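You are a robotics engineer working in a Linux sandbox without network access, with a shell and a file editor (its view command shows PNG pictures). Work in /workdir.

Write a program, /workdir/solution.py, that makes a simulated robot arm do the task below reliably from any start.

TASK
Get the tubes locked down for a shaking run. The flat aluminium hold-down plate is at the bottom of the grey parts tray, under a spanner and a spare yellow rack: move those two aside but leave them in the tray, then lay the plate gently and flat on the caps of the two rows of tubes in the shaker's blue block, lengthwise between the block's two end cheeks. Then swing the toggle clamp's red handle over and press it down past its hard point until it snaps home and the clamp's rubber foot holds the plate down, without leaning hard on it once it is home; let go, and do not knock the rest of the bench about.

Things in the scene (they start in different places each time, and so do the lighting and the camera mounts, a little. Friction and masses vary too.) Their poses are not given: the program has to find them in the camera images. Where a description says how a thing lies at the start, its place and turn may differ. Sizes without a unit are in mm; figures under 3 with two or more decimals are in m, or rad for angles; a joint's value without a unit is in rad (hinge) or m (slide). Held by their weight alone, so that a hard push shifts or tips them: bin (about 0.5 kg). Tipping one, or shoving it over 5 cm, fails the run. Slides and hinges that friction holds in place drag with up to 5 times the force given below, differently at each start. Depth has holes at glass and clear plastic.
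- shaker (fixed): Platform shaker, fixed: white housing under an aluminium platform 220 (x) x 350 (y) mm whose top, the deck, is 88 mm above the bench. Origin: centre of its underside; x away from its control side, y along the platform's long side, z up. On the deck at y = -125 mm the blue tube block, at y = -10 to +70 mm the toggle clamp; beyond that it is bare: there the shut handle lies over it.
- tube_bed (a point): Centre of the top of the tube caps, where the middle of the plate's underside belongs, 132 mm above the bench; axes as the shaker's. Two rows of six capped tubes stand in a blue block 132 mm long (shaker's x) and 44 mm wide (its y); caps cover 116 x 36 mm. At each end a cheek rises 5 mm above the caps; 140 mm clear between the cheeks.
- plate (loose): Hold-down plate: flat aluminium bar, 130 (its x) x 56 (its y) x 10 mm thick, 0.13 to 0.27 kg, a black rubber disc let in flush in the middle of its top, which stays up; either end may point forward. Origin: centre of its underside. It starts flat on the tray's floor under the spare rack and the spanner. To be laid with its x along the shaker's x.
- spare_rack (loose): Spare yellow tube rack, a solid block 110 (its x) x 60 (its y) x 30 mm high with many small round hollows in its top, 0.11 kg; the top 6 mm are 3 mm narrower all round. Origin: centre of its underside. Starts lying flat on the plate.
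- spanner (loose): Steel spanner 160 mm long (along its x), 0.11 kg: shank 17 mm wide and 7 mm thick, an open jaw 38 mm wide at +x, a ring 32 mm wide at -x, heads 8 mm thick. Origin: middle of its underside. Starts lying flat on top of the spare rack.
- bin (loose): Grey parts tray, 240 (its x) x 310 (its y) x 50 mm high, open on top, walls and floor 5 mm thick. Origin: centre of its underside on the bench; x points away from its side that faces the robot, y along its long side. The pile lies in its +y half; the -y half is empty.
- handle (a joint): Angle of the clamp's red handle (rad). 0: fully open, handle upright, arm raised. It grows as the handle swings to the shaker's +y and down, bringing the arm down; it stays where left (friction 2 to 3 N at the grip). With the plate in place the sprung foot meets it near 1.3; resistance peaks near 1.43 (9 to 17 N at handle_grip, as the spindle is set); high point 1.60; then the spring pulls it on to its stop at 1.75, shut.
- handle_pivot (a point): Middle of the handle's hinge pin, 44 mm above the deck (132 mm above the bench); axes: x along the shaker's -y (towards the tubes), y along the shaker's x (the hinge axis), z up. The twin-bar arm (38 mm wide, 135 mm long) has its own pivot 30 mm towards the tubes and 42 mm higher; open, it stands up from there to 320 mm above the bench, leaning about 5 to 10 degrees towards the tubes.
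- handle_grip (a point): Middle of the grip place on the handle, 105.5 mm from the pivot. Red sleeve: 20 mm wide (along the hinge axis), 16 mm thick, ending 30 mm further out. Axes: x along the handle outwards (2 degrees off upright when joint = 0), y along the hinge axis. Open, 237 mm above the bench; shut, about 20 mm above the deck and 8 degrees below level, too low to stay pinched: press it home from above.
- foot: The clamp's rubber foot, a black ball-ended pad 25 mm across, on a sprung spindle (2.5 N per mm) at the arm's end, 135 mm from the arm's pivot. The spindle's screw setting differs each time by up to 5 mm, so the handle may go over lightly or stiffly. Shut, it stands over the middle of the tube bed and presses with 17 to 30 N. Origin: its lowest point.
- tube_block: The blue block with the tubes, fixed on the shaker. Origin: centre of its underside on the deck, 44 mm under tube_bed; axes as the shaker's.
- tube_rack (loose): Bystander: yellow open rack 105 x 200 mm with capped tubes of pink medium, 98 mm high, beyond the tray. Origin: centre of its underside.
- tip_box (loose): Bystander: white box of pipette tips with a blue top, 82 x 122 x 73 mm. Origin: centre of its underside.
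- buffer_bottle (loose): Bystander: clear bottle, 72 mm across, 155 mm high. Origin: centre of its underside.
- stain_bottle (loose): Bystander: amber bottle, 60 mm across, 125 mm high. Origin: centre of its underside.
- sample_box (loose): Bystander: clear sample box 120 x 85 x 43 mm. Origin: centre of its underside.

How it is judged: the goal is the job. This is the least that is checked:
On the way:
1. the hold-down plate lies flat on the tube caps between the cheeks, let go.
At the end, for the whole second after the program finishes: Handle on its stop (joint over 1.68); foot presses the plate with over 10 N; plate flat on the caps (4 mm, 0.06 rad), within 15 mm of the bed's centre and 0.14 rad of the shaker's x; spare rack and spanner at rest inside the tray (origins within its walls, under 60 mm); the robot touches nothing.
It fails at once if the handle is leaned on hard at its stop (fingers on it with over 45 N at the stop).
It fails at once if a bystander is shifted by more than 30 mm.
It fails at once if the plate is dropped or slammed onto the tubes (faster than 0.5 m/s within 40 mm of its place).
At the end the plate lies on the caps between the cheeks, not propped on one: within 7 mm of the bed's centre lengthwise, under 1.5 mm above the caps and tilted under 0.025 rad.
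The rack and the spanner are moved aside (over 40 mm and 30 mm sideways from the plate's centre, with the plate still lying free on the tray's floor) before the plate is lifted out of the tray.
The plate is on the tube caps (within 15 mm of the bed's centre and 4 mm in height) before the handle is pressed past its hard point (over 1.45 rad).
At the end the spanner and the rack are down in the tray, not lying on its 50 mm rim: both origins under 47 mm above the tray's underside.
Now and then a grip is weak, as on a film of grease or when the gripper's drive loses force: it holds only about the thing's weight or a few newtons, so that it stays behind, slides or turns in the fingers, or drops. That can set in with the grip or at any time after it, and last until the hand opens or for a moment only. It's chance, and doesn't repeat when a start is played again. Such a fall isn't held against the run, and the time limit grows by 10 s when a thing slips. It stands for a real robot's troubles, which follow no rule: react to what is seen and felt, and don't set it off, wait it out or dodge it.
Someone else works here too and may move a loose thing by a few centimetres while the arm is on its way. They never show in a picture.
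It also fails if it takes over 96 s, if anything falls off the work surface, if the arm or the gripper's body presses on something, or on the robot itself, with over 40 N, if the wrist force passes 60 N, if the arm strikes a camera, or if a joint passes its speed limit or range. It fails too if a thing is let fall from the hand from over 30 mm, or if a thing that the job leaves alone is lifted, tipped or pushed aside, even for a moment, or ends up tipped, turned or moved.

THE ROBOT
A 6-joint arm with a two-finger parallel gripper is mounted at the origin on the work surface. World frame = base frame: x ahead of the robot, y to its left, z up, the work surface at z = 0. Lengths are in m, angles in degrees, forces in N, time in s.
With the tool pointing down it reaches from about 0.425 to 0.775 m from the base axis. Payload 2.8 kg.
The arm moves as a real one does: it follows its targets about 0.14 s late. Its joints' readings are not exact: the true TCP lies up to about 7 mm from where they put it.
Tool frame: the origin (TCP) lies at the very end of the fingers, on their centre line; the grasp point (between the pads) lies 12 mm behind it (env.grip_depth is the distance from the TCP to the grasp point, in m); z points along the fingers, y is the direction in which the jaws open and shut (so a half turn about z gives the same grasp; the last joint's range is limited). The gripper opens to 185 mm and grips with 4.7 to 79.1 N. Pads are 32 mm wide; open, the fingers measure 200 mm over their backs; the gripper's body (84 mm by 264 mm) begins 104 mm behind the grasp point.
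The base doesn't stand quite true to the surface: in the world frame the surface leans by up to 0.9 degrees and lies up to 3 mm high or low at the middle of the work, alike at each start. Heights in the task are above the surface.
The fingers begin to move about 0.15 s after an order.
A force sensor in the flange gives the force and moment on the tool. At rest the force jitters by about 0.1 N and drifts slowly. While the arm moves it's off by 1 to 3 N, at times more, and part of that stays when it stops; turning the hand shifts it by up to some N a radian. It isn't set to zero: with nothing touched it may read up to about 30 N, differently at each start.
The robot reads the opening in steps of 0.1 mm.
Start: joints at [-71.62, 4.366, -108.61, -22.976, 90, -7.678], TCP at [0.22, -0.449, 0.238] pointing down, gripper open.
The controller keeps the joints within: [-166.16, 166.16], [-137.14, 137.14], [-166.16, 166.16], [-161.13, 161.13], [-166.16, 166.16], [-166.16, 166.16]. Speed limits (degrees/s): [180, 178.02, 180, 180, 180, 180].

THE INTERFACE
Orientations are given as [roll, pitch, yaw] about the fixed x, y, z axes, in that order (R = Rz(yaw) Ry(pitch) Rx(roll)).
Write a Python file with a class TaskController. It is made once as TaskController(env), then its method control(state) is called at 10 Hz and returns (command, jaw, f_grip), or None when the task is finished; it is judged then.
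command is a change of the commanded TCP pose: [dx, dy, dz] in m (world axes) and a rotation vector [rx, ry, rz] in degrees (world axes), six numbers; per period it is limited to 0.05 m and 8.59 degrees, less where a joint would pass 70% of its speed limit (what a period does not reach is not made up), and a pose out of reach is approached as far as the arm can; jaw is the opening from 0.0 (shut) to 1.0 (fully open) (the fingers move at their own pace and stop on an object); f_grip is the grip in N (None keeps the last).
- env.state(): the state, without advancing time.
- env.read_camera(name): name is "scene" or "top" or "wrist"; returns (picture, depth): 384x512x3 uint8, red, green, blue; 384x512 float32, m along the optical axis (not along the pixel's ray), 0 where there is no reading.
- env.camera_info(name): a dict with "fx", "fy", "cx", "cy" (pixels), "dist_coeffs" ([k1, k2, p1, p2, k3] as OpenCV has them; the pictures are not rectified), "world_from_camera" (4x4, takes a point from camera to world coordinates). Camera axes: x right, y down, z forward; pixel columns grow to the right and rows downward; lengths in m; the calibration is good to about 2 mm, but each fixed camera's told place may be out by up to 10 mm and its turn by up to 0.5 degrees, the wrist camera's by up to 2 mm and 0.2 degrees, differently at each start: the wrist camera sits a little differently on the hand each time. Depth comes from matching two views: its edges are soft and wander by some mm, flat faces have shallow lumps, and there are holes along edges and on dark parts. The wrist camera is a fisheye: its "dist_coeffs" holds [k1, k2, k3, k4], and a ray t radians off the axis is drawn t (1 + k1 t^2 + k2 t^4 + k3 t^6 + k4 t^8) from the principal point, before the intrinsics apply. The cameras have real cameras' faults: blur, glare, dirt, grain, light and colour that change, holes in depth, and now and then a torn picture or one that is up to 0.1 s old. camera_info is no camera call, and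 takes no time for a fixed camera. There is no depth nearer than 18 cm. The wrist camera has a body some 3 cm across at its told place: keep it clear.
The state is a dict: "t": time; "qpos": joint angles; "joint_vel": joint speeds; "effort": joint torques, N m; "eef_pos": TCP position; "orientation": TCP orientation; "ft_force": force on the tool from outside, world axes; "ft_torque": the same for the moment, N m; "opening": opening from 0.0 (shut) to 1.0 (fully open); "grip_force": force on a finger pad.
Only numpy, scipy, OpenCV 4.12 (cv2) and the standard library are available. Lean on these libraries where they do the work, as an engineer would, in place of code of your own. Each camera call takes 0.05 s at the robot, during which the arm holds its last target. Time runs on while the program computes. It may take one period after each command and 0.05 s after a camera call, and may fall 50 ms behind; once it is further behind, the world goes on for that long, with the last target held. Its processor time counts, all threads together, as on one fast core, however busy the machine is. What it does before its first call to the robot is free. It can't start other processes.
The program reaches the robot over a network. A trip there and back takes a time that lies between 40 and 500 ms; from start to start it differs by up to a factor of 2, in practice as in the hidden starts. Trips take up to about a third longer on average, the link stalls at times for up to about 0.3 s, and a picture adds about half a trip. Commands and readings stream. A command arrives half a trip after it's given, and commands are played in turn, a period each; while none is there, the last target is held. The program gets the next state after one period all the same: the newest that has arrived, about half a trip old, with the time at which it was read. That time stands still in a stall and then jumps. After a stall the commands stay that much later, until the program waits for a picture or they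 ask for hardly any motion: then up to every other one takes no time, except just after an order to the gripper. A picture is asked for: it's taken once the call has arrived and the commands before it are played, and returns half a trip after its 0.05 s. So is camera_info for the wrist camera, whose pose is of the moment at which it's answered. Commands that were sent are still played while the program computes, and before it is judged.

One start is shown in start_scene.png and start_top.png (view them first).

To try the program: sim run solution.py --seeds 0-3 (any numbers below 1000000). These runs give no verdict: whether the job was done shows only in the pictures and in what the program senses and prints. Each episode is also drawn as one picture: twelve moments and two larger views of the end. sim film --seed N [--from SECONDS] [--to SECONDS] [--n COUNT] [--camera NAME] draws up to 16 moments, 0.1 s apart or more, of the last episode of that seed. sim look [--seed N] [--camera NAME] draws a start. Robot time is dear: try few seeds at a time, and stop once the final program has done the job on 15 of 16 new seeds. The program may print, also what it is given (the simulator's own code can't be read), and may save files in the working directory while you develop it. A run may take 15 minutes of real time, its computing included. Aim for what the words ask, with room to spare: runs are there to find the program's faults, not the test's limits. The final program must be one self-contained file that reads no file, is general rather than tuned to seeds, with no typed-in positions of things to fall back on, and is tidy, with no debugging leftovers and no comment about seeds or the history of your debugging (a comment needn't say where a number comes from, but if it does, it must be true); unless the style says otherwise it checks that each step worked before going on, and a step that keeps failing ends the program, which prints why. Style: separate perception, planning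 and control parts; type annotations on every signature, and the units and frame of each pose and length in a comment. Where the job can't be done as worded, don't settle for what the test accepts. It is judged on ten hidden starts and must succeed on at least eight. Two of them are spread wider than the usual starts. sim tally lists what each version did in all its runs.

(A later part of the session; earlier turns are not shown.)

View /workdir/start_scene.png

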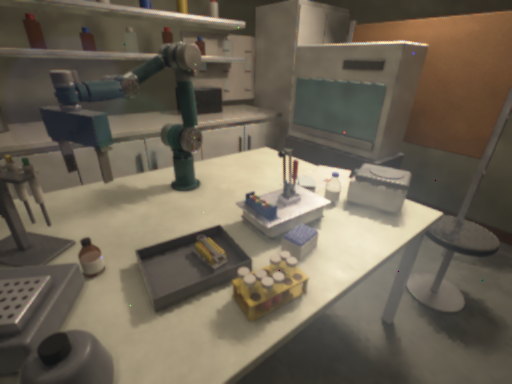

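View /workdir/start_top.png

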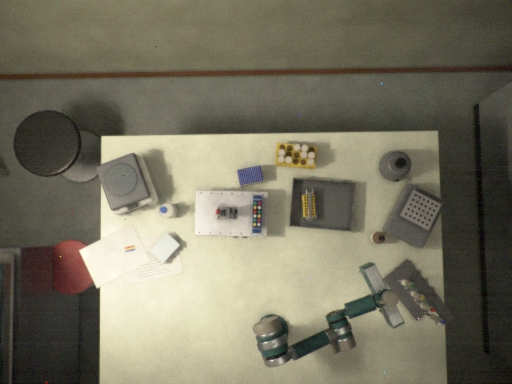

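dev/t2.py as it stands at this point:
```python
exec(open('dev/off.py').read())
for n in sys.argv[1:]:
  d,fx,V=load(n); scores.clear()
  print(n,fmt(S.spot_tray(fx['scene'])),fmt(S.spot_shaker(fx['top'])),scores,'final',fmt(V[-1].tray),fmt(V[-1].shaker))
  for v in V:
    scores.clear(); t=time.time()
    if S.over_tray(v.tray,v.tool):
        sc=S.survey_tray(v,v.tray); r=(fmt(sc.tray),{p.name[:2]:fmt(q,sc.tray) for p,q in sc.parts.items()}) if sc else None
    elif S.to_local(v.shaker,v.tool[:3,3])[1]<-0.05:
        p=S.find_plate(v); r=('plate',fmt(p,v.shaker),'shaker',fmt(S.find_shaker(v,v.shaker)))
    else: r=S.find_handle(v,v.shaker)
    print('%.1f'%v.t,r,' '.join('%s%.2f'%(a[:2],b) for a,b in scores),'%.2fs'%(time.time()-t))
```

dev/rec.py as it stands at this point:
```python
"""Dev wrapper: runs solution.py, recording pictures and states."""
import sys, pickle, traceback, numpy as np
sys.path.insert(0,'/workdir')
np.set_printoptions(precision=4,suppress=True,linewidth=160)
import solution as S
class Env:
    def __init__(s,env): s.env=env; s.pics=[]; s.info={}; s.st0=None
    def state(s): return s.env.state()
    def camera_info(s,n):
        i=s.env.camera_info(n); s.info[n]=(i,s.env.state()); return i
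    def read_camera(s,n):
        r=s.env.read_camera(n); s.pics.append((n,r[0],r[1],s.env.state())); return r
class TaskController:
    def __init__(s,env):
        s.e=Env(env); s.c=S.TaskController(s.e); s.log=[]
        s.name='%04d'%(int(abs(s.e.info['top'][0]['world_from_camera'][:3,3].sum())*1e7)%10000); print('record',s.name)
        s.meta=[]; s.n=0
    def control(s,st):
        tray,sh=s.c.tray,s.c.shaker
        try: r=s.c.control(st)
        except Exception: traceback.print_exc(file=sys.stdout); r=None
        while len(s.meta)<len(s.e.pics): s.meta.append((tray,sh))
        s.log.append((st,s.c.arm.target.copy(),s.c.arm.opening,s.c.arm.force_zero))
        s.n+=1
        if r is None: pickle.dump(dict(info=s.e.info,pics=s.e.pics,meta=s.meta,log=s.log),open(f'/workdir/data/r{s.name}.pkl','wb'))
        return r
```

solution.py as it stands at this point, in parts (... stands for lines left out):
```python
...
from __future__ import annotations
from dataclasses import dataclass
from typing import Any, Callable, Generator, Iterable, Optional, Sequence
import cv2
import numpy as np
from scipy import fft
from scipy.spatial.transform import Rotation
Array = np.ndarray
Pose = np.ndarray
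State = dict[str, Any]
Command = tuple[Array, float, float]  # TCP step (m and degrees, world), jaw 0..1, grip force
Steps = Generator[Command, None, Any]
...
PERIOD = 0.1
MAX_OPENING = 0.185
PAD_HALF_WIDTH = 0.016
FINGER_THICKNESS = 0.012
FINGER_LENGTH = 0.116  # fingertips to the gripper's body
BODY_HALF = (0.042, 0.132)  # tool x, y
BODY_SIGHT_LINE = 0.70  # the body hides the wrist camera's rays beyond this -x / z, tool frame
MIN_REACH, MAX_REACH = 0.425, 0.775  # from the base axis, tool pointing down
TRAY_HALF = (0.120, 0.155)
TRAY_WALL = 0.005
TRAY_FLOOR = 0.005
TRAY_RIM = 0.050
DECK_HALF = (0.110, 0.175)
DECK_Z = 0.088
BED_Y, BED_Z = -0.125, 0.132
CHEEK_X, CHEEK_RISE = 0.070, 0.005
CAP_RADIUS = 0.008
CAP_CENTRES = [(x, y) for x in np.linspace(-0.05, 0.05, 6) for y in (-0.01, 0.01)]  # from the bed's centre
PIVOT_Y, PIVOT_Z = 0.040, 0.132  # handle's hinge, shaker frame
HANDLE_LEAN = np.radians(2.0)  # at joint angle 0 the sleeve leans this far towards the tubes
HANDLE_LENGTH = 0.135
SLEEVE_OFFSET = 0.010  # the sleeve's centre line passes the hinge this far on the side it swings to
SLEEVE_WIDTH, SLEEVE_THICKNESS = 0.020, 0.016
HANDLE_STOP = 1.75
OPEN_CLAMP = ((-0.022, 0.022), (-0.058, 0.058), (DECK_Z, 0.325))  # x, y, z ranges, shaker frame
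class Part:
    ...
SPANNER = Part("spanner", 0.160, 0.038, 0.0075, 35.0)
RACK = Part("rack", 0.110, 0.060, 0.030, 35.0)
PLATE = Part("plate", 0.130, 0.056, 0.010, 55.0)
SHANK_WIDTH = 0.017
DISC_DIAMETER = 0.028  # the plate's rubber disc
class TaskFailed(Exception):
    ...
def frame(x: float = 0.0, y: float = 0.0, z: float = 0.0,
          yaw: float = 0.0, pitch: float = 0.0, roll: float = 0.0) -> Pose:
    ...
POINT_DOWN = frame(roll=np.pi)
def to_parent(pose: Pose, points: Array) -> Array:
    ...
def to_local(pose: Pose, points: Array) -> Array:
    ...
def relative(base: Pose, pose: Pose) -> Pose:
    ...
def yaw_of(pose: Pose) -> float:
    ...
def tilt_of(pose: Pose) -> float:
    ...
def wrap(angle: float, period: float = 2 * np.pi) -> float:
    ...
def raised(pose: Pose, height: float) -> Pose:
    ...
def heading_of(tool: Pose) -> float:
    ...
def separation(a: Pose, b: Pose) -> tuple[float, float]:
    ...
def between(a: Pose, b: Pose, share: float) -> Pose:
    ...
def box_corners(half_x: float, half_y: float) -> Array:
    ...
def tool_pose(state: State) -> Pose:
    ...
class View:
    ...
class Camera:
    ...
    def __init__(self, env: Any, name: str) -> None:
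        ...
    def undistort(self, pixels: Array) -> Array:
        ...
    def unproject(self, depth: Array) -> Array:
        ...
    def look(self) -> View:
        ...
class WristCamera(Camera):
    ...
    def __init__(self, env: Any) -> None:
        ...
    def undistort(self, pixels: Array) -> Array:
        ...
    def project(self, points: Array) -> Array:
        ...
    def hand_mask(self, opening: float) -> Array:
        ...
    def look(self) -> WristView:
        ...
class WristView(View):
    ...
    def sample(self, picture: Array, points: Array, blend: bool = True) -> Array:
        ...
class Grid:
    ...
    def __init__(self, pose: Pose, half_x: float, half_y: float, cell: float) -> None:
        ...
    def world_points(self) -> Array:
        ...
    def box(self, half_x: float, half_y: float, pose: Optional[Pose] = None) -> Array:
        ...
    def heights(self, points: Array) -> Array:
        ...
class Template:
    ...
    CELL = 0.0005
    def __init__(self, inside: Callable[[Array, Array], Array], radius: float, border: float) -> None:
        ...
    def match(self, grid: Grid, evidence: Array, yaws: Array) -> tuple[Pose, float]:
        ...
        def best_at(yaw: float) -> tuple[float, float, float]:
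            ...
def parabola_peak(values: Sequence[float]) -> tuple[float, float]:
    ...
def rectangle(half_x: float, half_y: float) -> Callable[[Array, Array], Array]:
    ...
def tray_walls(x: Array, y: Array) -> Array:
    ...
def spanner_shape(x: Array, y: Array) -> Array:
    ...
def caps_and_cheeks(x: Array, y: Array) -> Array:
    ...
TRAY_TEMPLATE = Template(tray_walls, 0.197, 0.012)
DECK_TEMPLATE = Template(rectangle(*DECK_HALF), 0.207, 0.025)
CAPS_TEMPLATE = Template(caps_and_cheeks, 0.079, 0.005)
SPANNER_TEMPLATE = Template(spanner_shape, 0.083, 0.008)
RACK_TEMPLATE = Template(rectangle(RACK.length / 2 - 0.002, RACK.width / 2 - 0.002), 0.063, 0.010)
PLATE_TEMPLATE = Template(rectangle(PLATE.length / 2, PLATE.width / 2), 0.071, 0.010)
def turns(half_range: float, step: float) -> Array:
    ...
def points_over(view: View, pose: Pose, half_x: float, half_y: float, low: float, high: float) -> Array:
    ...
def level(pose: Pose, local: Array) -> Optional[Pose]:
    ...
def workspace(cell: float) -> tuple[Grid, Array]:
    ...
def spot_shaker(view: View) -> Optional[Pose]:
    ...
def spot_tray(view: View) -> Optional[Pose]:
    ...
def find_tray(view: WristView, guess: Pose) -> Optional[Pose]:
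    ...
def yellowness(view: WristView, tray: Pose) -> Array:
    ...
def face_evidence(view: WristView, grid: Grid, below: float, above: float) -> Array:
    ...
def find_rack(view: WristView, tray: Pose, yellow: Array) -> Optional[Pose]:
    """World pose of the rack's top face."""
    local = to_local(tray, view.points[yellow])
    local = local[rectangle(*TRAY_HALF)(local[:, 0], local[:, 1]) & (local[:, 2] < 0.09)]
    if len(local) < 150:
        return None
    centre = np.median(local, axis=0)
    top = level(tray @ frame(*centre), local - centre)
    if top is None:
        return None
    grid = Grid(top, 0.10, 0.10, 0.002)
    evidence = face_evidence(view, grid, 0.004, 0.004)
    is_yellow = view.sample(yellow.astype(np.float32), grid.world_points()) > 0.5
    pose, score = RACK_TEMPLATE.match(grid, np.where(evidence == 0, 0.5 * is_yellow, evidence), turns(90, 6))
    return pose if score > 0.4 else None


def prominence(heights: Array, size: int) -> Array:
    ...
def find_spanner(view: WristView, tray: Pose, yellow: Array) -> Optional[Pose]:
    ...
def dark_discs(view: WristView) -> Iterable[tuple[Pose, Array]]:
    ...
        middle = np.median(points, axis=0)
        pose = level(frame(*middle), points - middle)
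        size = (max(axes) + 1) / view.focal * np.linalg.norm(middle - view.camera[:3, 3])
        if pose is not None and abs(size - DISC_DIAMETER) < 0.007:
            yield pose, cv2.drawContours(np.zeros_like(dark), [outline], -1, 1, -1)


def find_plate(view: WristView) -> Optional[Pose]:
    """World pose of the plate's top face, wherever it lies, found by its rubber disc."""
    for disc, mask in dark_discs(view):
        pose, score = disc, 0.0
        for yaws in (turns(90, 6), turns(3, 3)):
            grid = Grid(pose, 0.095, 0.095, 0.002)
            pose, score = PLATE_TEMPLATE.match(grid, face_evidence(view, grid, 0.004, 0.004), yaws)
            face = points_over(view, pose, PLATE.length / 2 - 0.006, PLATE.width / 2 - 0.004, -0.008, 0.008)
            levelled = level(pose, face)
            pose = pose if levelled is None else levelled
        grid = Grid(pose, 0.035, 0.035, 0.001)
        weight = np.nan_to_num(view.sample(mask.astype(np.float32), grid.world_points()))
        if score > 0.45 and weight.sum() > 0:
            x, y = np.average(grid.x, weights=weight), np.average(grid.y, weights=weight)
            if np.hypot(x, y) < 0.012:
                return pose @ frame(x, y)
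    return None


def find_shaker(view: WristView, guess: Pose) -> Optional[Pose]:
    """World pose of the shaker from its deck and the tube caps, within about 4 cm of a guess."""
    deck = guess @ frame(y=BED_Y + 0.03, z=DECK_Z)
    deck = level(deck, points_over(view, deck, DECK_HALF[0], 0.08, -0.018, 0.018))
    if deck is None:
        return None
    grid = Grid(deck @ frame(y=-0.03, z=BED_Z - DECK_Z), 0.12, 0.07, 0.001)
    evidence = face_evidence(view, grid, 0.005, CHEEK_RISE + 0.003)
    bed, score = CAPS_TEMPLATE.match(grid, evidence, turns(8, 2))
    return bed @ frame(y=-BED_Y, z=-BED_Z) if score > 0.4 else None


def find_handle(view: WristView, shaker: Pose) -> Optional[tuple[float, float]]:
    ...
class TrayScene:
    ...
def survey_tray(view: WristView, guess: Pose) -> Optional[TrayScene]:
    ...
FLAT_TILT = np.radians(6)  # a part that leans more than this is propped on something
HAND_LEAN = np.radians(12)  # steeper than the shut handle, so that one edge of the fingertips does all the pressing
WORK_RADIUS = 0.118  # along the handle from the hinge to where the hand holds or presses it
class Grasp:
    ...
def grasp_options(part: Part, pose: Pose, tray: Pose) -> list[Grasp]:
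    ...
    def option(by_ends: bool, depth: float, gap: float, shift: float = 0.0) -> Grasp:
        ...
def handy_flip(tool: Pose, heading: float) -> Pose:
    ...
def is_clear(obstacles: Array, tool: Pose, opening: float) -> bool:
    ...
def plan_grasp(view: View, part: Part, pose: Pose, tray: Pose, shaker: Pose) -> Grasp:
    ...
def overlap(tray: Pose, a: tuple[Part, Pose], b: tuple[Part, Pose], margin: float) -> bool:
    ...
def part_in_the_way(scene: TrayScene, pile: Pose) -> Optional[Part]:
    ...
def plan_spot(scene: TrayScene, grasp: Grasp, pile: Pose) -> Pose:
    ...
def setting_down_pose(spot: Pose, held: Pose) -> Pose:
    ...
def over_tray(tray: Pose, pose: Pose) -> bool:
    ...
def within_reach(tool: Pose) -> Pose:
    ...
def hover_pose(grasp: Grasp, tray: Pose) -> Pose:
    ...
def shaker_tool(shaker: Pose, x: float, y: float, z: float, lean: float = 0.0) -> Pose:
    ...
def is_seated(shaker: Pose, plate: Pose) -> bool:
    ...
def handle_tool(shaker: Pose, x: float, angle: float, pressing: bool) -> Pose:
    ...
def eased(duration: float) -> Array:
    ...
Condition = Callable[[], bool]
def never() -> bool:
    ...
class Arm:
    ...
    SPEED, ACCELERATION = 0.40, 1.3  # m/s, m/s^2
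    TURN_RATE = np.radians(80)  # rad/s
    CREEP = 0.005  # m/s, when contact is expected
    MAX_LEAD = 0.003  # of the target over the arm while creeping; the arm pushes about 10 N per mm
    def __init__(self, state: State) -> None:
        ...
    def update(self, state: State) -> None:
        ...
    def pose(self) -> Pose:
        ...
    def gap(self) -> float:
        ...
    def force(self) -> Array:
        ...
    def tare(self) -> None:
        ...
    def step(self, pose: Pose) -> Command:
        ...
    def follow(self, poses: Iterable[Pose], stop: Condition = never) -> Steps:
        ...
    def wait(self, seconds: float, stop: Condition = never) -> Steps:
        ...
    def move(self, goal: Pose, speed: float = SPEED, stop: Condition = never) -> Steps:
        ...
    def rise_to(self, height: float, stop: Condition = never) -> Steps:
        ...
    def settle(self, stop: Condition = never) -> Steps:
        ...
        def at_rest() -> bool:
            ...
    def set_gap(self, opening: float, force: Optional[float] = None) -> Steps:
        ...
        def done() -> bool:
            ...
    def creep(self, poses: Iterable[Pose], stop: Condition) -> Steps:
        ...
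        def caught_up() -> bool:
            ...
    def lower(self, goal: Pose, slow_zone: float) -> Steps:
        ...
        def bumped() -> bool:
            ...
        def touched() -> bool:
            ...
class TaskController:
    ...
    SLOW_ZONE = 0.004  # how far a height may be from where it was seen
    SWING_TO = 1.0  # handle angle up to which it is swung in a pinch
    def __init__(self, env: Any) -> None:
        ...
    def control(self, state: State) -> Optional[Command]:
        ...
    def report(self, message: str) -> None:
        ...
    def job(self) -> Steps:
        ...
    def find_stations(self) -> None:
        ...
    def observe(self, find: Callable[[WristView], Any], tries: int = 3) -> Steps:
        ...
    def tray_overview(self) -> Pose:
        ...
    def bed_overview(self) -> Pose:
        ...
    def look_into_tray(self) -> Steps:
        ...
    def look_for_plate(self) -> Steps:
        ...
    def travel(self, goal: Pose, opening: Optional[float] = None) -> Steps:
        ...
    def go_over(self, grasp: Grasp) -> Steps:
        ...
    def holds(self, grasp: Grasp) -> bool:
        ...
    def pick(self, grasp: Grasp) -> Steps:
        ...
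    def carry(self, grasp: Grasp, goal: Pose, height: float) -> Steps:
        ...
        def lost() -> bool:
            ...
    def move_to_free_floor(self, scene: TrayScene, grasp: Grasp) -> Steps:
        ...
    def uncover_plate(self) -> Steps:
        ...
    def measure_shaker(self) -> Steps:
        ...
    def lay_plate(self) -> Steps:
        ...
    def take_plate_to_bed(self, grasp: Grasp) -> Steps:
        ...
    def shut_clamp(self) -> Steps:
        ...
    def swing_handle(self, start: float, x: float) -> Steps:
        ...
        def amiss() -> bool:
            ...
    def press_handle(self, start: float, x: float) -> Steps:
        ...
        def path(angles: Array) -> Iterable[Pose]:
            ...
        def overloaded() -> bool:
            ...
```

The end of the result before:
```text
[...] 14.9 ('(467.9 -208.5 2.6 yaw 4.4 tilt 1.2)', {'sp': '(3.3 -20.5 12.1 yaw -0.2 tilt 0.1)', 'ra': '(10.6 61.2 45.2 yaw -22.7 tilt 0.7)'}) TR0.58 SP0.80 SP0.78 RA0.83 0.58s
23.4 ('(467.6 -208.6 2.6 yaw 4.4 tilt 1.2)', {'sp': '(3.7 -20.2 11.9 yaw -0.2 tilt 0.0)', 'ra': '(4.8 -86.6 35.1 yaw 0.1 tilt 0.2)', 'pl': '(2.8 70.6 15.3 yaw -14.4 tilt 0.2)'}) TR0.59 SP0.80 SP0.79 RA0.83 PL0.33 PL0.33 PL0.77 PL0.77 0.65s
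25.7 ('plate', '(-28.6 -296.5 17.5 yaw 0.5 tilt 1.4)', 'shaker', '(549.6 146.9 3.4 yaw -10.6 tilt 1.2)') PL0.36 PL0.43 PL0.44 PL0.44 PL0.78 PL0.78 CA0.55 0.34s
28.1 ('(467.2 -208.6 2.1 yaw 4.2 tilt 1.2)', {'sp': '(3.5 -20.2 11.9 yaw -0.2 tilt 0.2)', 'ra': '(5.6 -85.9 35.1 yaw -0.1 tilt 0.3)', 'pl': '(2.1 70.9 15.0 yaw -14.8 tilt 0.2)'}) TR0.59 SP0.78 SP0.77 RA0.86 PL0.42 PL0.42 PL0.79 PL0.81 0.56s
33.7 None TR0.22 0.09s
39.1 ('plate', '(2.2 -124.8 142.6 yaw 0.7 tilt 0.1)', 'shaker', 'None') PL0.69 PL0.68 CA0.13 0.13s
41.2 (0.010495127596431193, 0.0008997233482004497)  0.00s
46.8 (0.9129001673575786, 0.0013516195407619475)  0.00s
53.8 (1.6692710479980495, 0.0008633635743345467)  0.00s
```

```bash
cd /workdir; python3 - <<'E'
exec(open('dev/ed.py').read())
block("def find_plate","def find_shaker",'''def find_plate(view: WristView) -> Optional[Pose]:
    """World pose of the plate's top face, wherever it lies, found by its rubber disc."""
    core = (PLATE.length / 2 - 0.006, PLATE.width / 2 - 0.004)
    for pose, disc in dark_discs(view):
        grid = Grid(pose, 0.03, 0.03, 0.002)
        if np.mean(face_evidence(view, grid, 0.004, 0.004)[np.hypot(grid.x, grid.y) < core[1]] < 0) > 0.05:
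            continue
        for yaws in (turns(90, 6), turns(3, 3)):
            grid = Grid(pose, 0.095, 0.095, 0.002)
            evidence = face_evidence(view, grid, 0.004, 0.004)
            pose, score = PLATE_TEMPLATE.match(grid, evidence, yaws)
            levelled = level(pose, points_over(view, pose, *core, -0.008, 0.008))
            pose = pose if levelled is None else levelled
        seen_through = np.mean(evidence[grid.box(*core, pose)] < 0)
        grid = Grid(pose, 0.035, 0.035, 0.001)
        weight = np.nan_to_num(view.sample(disc.astype(np.float32), grid.world_points()))
        if score > 0.42 and seen_through < 0.05 and weight.sum() > 0:
            x, y = np.average(grid.x, weights=weight), np.average(grid.y, weights=weight)
            if np.hypot(x, y) < 0.012:
                return pose @ frame(x, y)
    return None


''')
rep("""turns(90, 6))
    return pose if score > 0.4 else None""","""turns(90, 6))
    return pose if score > 0.3 else None""")
save()
E
python3 dev/t2.py 7465;  sim run dev/rec.py --seeds 0-3
```

```text
7465 (456.3 -208.1 0.0 yaw 3.4 tilt 0.0) (549.9 149.4 0.0 yaw -10.9 tilt 0.0) [('TRAY', 0.46), ('DECK', 0.84)] final (467.2 -208.6 2.1 yaw 4.2 tilt 1.2) (549.6 146.9 3.4 yaw -10.6 tilt 1.2)
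2.4 ('(465.8 -210.6 3.8 yaw 4.4 tilt 1.0)', {'sp': '(16.2 60.5 52.2 yaw -24.6 tilt 0.3)', 'ra': '(7.8 64.3 45.2 yaw -22.7 tilt 0.2)'}) TR0.53 SP0.61 SP0.75 RA0.66 PL0.37 PL0.37 0.86s
4.1 ('(465.3 -209.6 1.7 yaw 4.2 tilt 0.9)', {'sp': '(16.9 60.1 51.9 yaw -23.9 tilt 0.3)', 'ra': '(41.0 49.5 45.1 yaw -25.9 tilt 0.2)'}) TR0.48 SP0.56 SP0.62 RA0.37 PL0.38 PL0.39 0.61s
14.9 ('(467.9 -208.5 2.6 yaw 4.4 tilt 1.2)', {'sp': '(3.3 -20.5 12.1 yaw -0.2 tilt 0.1)', 'ra': '(10.6 61.2 45.2 yaw -22.7 tilt 0.7)'}) TR0.58 SP0.80 SP0.78 RA0.83 0.34s
23.4 ('(467.6 -208.6 2.6 yaw 4.4 tilt 1.2)', {'sp': '(3.7 -20.2 11.9 yaw -0.2 tilt 0.0)', 'ra': '(4.8 -86.6 35.1 yaw 0.1 tilt 0.2)', 'pl': '(2.8 70.6 15.3 yaw -14.4 tilt 0.2)'}) TR0.59 SP0.80 SP0.79 RA0.83 PL0.33 PL0.33 PL0.77 PL0.77 0.69s
25.7 ('plate', '(268.1 -287.9 68.6 yaw -81.1 tilt 1.6)', 'shaker', '(549.6 146.9 3.4 yaw -10.6 tilt 1.2)') PL0.44 PL0.44 CA0.55 0.12s
28.1 ('(467.2 -208.6 2.1 yaw 4.2 tilt 1.2)', {'sp': '(3.5 -20.2 11.9 yaw -0.2 tilt 0.2)', 'ra': '(5.6 -85.9 35.1 yaw -0.1 tilt 0.3)', 'pl': '(291.1 1.9 60.0 yaw 82.2 tilt 0.2)'}) TR0.59 SP0.78 SP0.77 RA0.86 PL0.42 PL0.42 0.38s
33.7 None TR0.22 0.08s
39.1 ('plate', '(2.2 -124.8 142.6 yaw 0.7 tilt 0.1)', 'shaker', 'None') PL0.69 PL0.68 CA0.13 0.14s
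41.2 (0.010495127596431193, 0.0008997233482004497)  0.00s
46.8 (0.9129001673575786, 0.0013516195407619475)  0.00s
53.8 (1.6692710479980495, 0.0008633635743345467)  0.00s
seed 0: ran (63.41 s, 1.07 s of it while the program computed)
  peaks (forces smoothed over 0.04 s; joint_speed as a share of its limit): {'wrist_N': 22.82, 'joint_speed': 0.46}
  printed:
    record 7465
    [  4.8 s] moving the spanner aside
       rest -0.00045777113181841734
    [ 18.9 s] moving the rack aside
       rest 0.0007157389432436399
    [ 28.4 s] the plate lies free
       plate [-0.0307 -0.1709 -0.1273] 0.004808651485591348
    [ 33.2 s] taking the plate to the tubes
       held (array([ 0.0003, -0.0001,  0.0055]), 0.0046691610408485466)
       rest 5.172245354326255e-05
       plate [ 0.0011 -0.0006  0.0002] 0.0019516515503319955
    [ 45.5 s] the plate lies on the caps
    [ 47.9 s] the handle stands at 0.015 rad
    [ 53.9 s] the handle stands at 0.990 rad
       drag 3.3602474777950793 True [-7.6187 -0.2699 10.5133]
    [ 61.8 s] the handle stands at 1.741 rad
    [ 61.8 s] done
seed 1: ran (76.86 s, 1.32 s of it while the program computed)
  peaks (forces smoothed over 0.04 s; joint_speed as a share of its limit): {'wrist_N': 42.05, 'joint_speed': 0.45}
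  printed:
    record 9549
    [  5.5 s] moving the spanner aside
       rest -0.00043830871731195126
    [ 17.2 s] moving the rack aside
       rest 0.0009307831308760818
    [ 26.2 s] the plate lies free
       plate [-0.0429 -0.2506 -0.1274] 0.005532593702532317
    [ 31.4 s] taking the plate to the tubes
       held (array([-0.0001,  0.0016,  0.0044]), 0.0024717169981722277)
       rest 0.0004231439961963068
       plate [ 0.0012 -0.0008  0.0008] 0.0026067747539079227
    [ 46.2 s] the plate lies on the caps
    [ 48.8 s] the handle stands at 0.110 rad
    [ 50.7 s] the handle did not come along
    [ 52.8 s] the handle stands at 0.113 rad
    [ 54.6 s] the handle did not come along
    [ 56.6 s] the handle stands at 0.117 rad
    [ 58.3 s] the handle did not come along
    [ 60.4 s] the handle stands at 0.119 rad
    [ 62.2 s] the handle did not come along
    [ 64.3 s] the handle stands at 0.120 rad
    [ 66.1 s] the handle did not come along
    [ 68.1 s] the handle stands at 0.118 rad
    [ 70.0 s] the handle did not come along
    [ 72.1 s] the handle stands at 0.120 rad
    [ 74.0 s] the handle did not come along
    [ 75.2 s] giving up: the handle is still not on its stop after many tries
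seed 2: ran (65.88 s, 1.32 s of it while the program computed)
  peaks (forces smoothed over 0.04 s; joint_speed as a share of its limit): {'wrist_N': 24.66, 'joint_speed': 0.46}
  printed:
    record 7486
    [  5.1 s] moving the spanner aside
       rest -0.0010191590720003722
    [ 19.9 s] moving the rack aside
       rest 0.0004798778428109461
    [ 29.0 s] the plate lies free
       plate [-0.0234 -0.2143 -0.1277] 0.0016572244626778972
    [ 34.0 s] taking the plate to the tubes
       held (array([-0.0002, -0.0002,  0.0059]), 0.004901785512631617)
       rest -0.0005736901039158915
       plate [ 0.0012 -0.0004 -0.0002] 0.0011366776161104756
    [ 47.6 s] the plate lies on the caps
    [ 49.9 s] the handle stands at 0.064 rad
    [ 55.8 s] the handle stands at 0.977 rad
       drag 3.971325397990972 True [-7.5095 -0.4174  9.8203]
    [ 64.3 s] the handle stands at 1.745 rad
    [ 64.3 s] done
seed 3: ran (28.32 s, 1.24 s of it while the program computed)
  peaks (forces smoothed over 0.04 s; joint_speed as a share of its limit): {'wrist_N': 8.78, 'joint_speed': 0.59}
  printed:
    record 9295
    [  4.8 s] moving the spanner aside
       rest -0.0004415923023585889
    [ 16.4 s] the plate lies free
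       plate [ 0.308  -0.2051 -0.0822] 0.015756158641528097
    [ 26.8 s] giving up: there is no room for the hand round the plate
seed 0 drawn, picture: /workdir/pics/film_8_0.png
seed 1 drawn, picture: /workdir/pics/film_8_1.png
seed 2 drawn, picture: /workdir/pics/film_8_2.png
seed 3 drawn, picture: /workdir/pics/film_8_3.png
4 run
```

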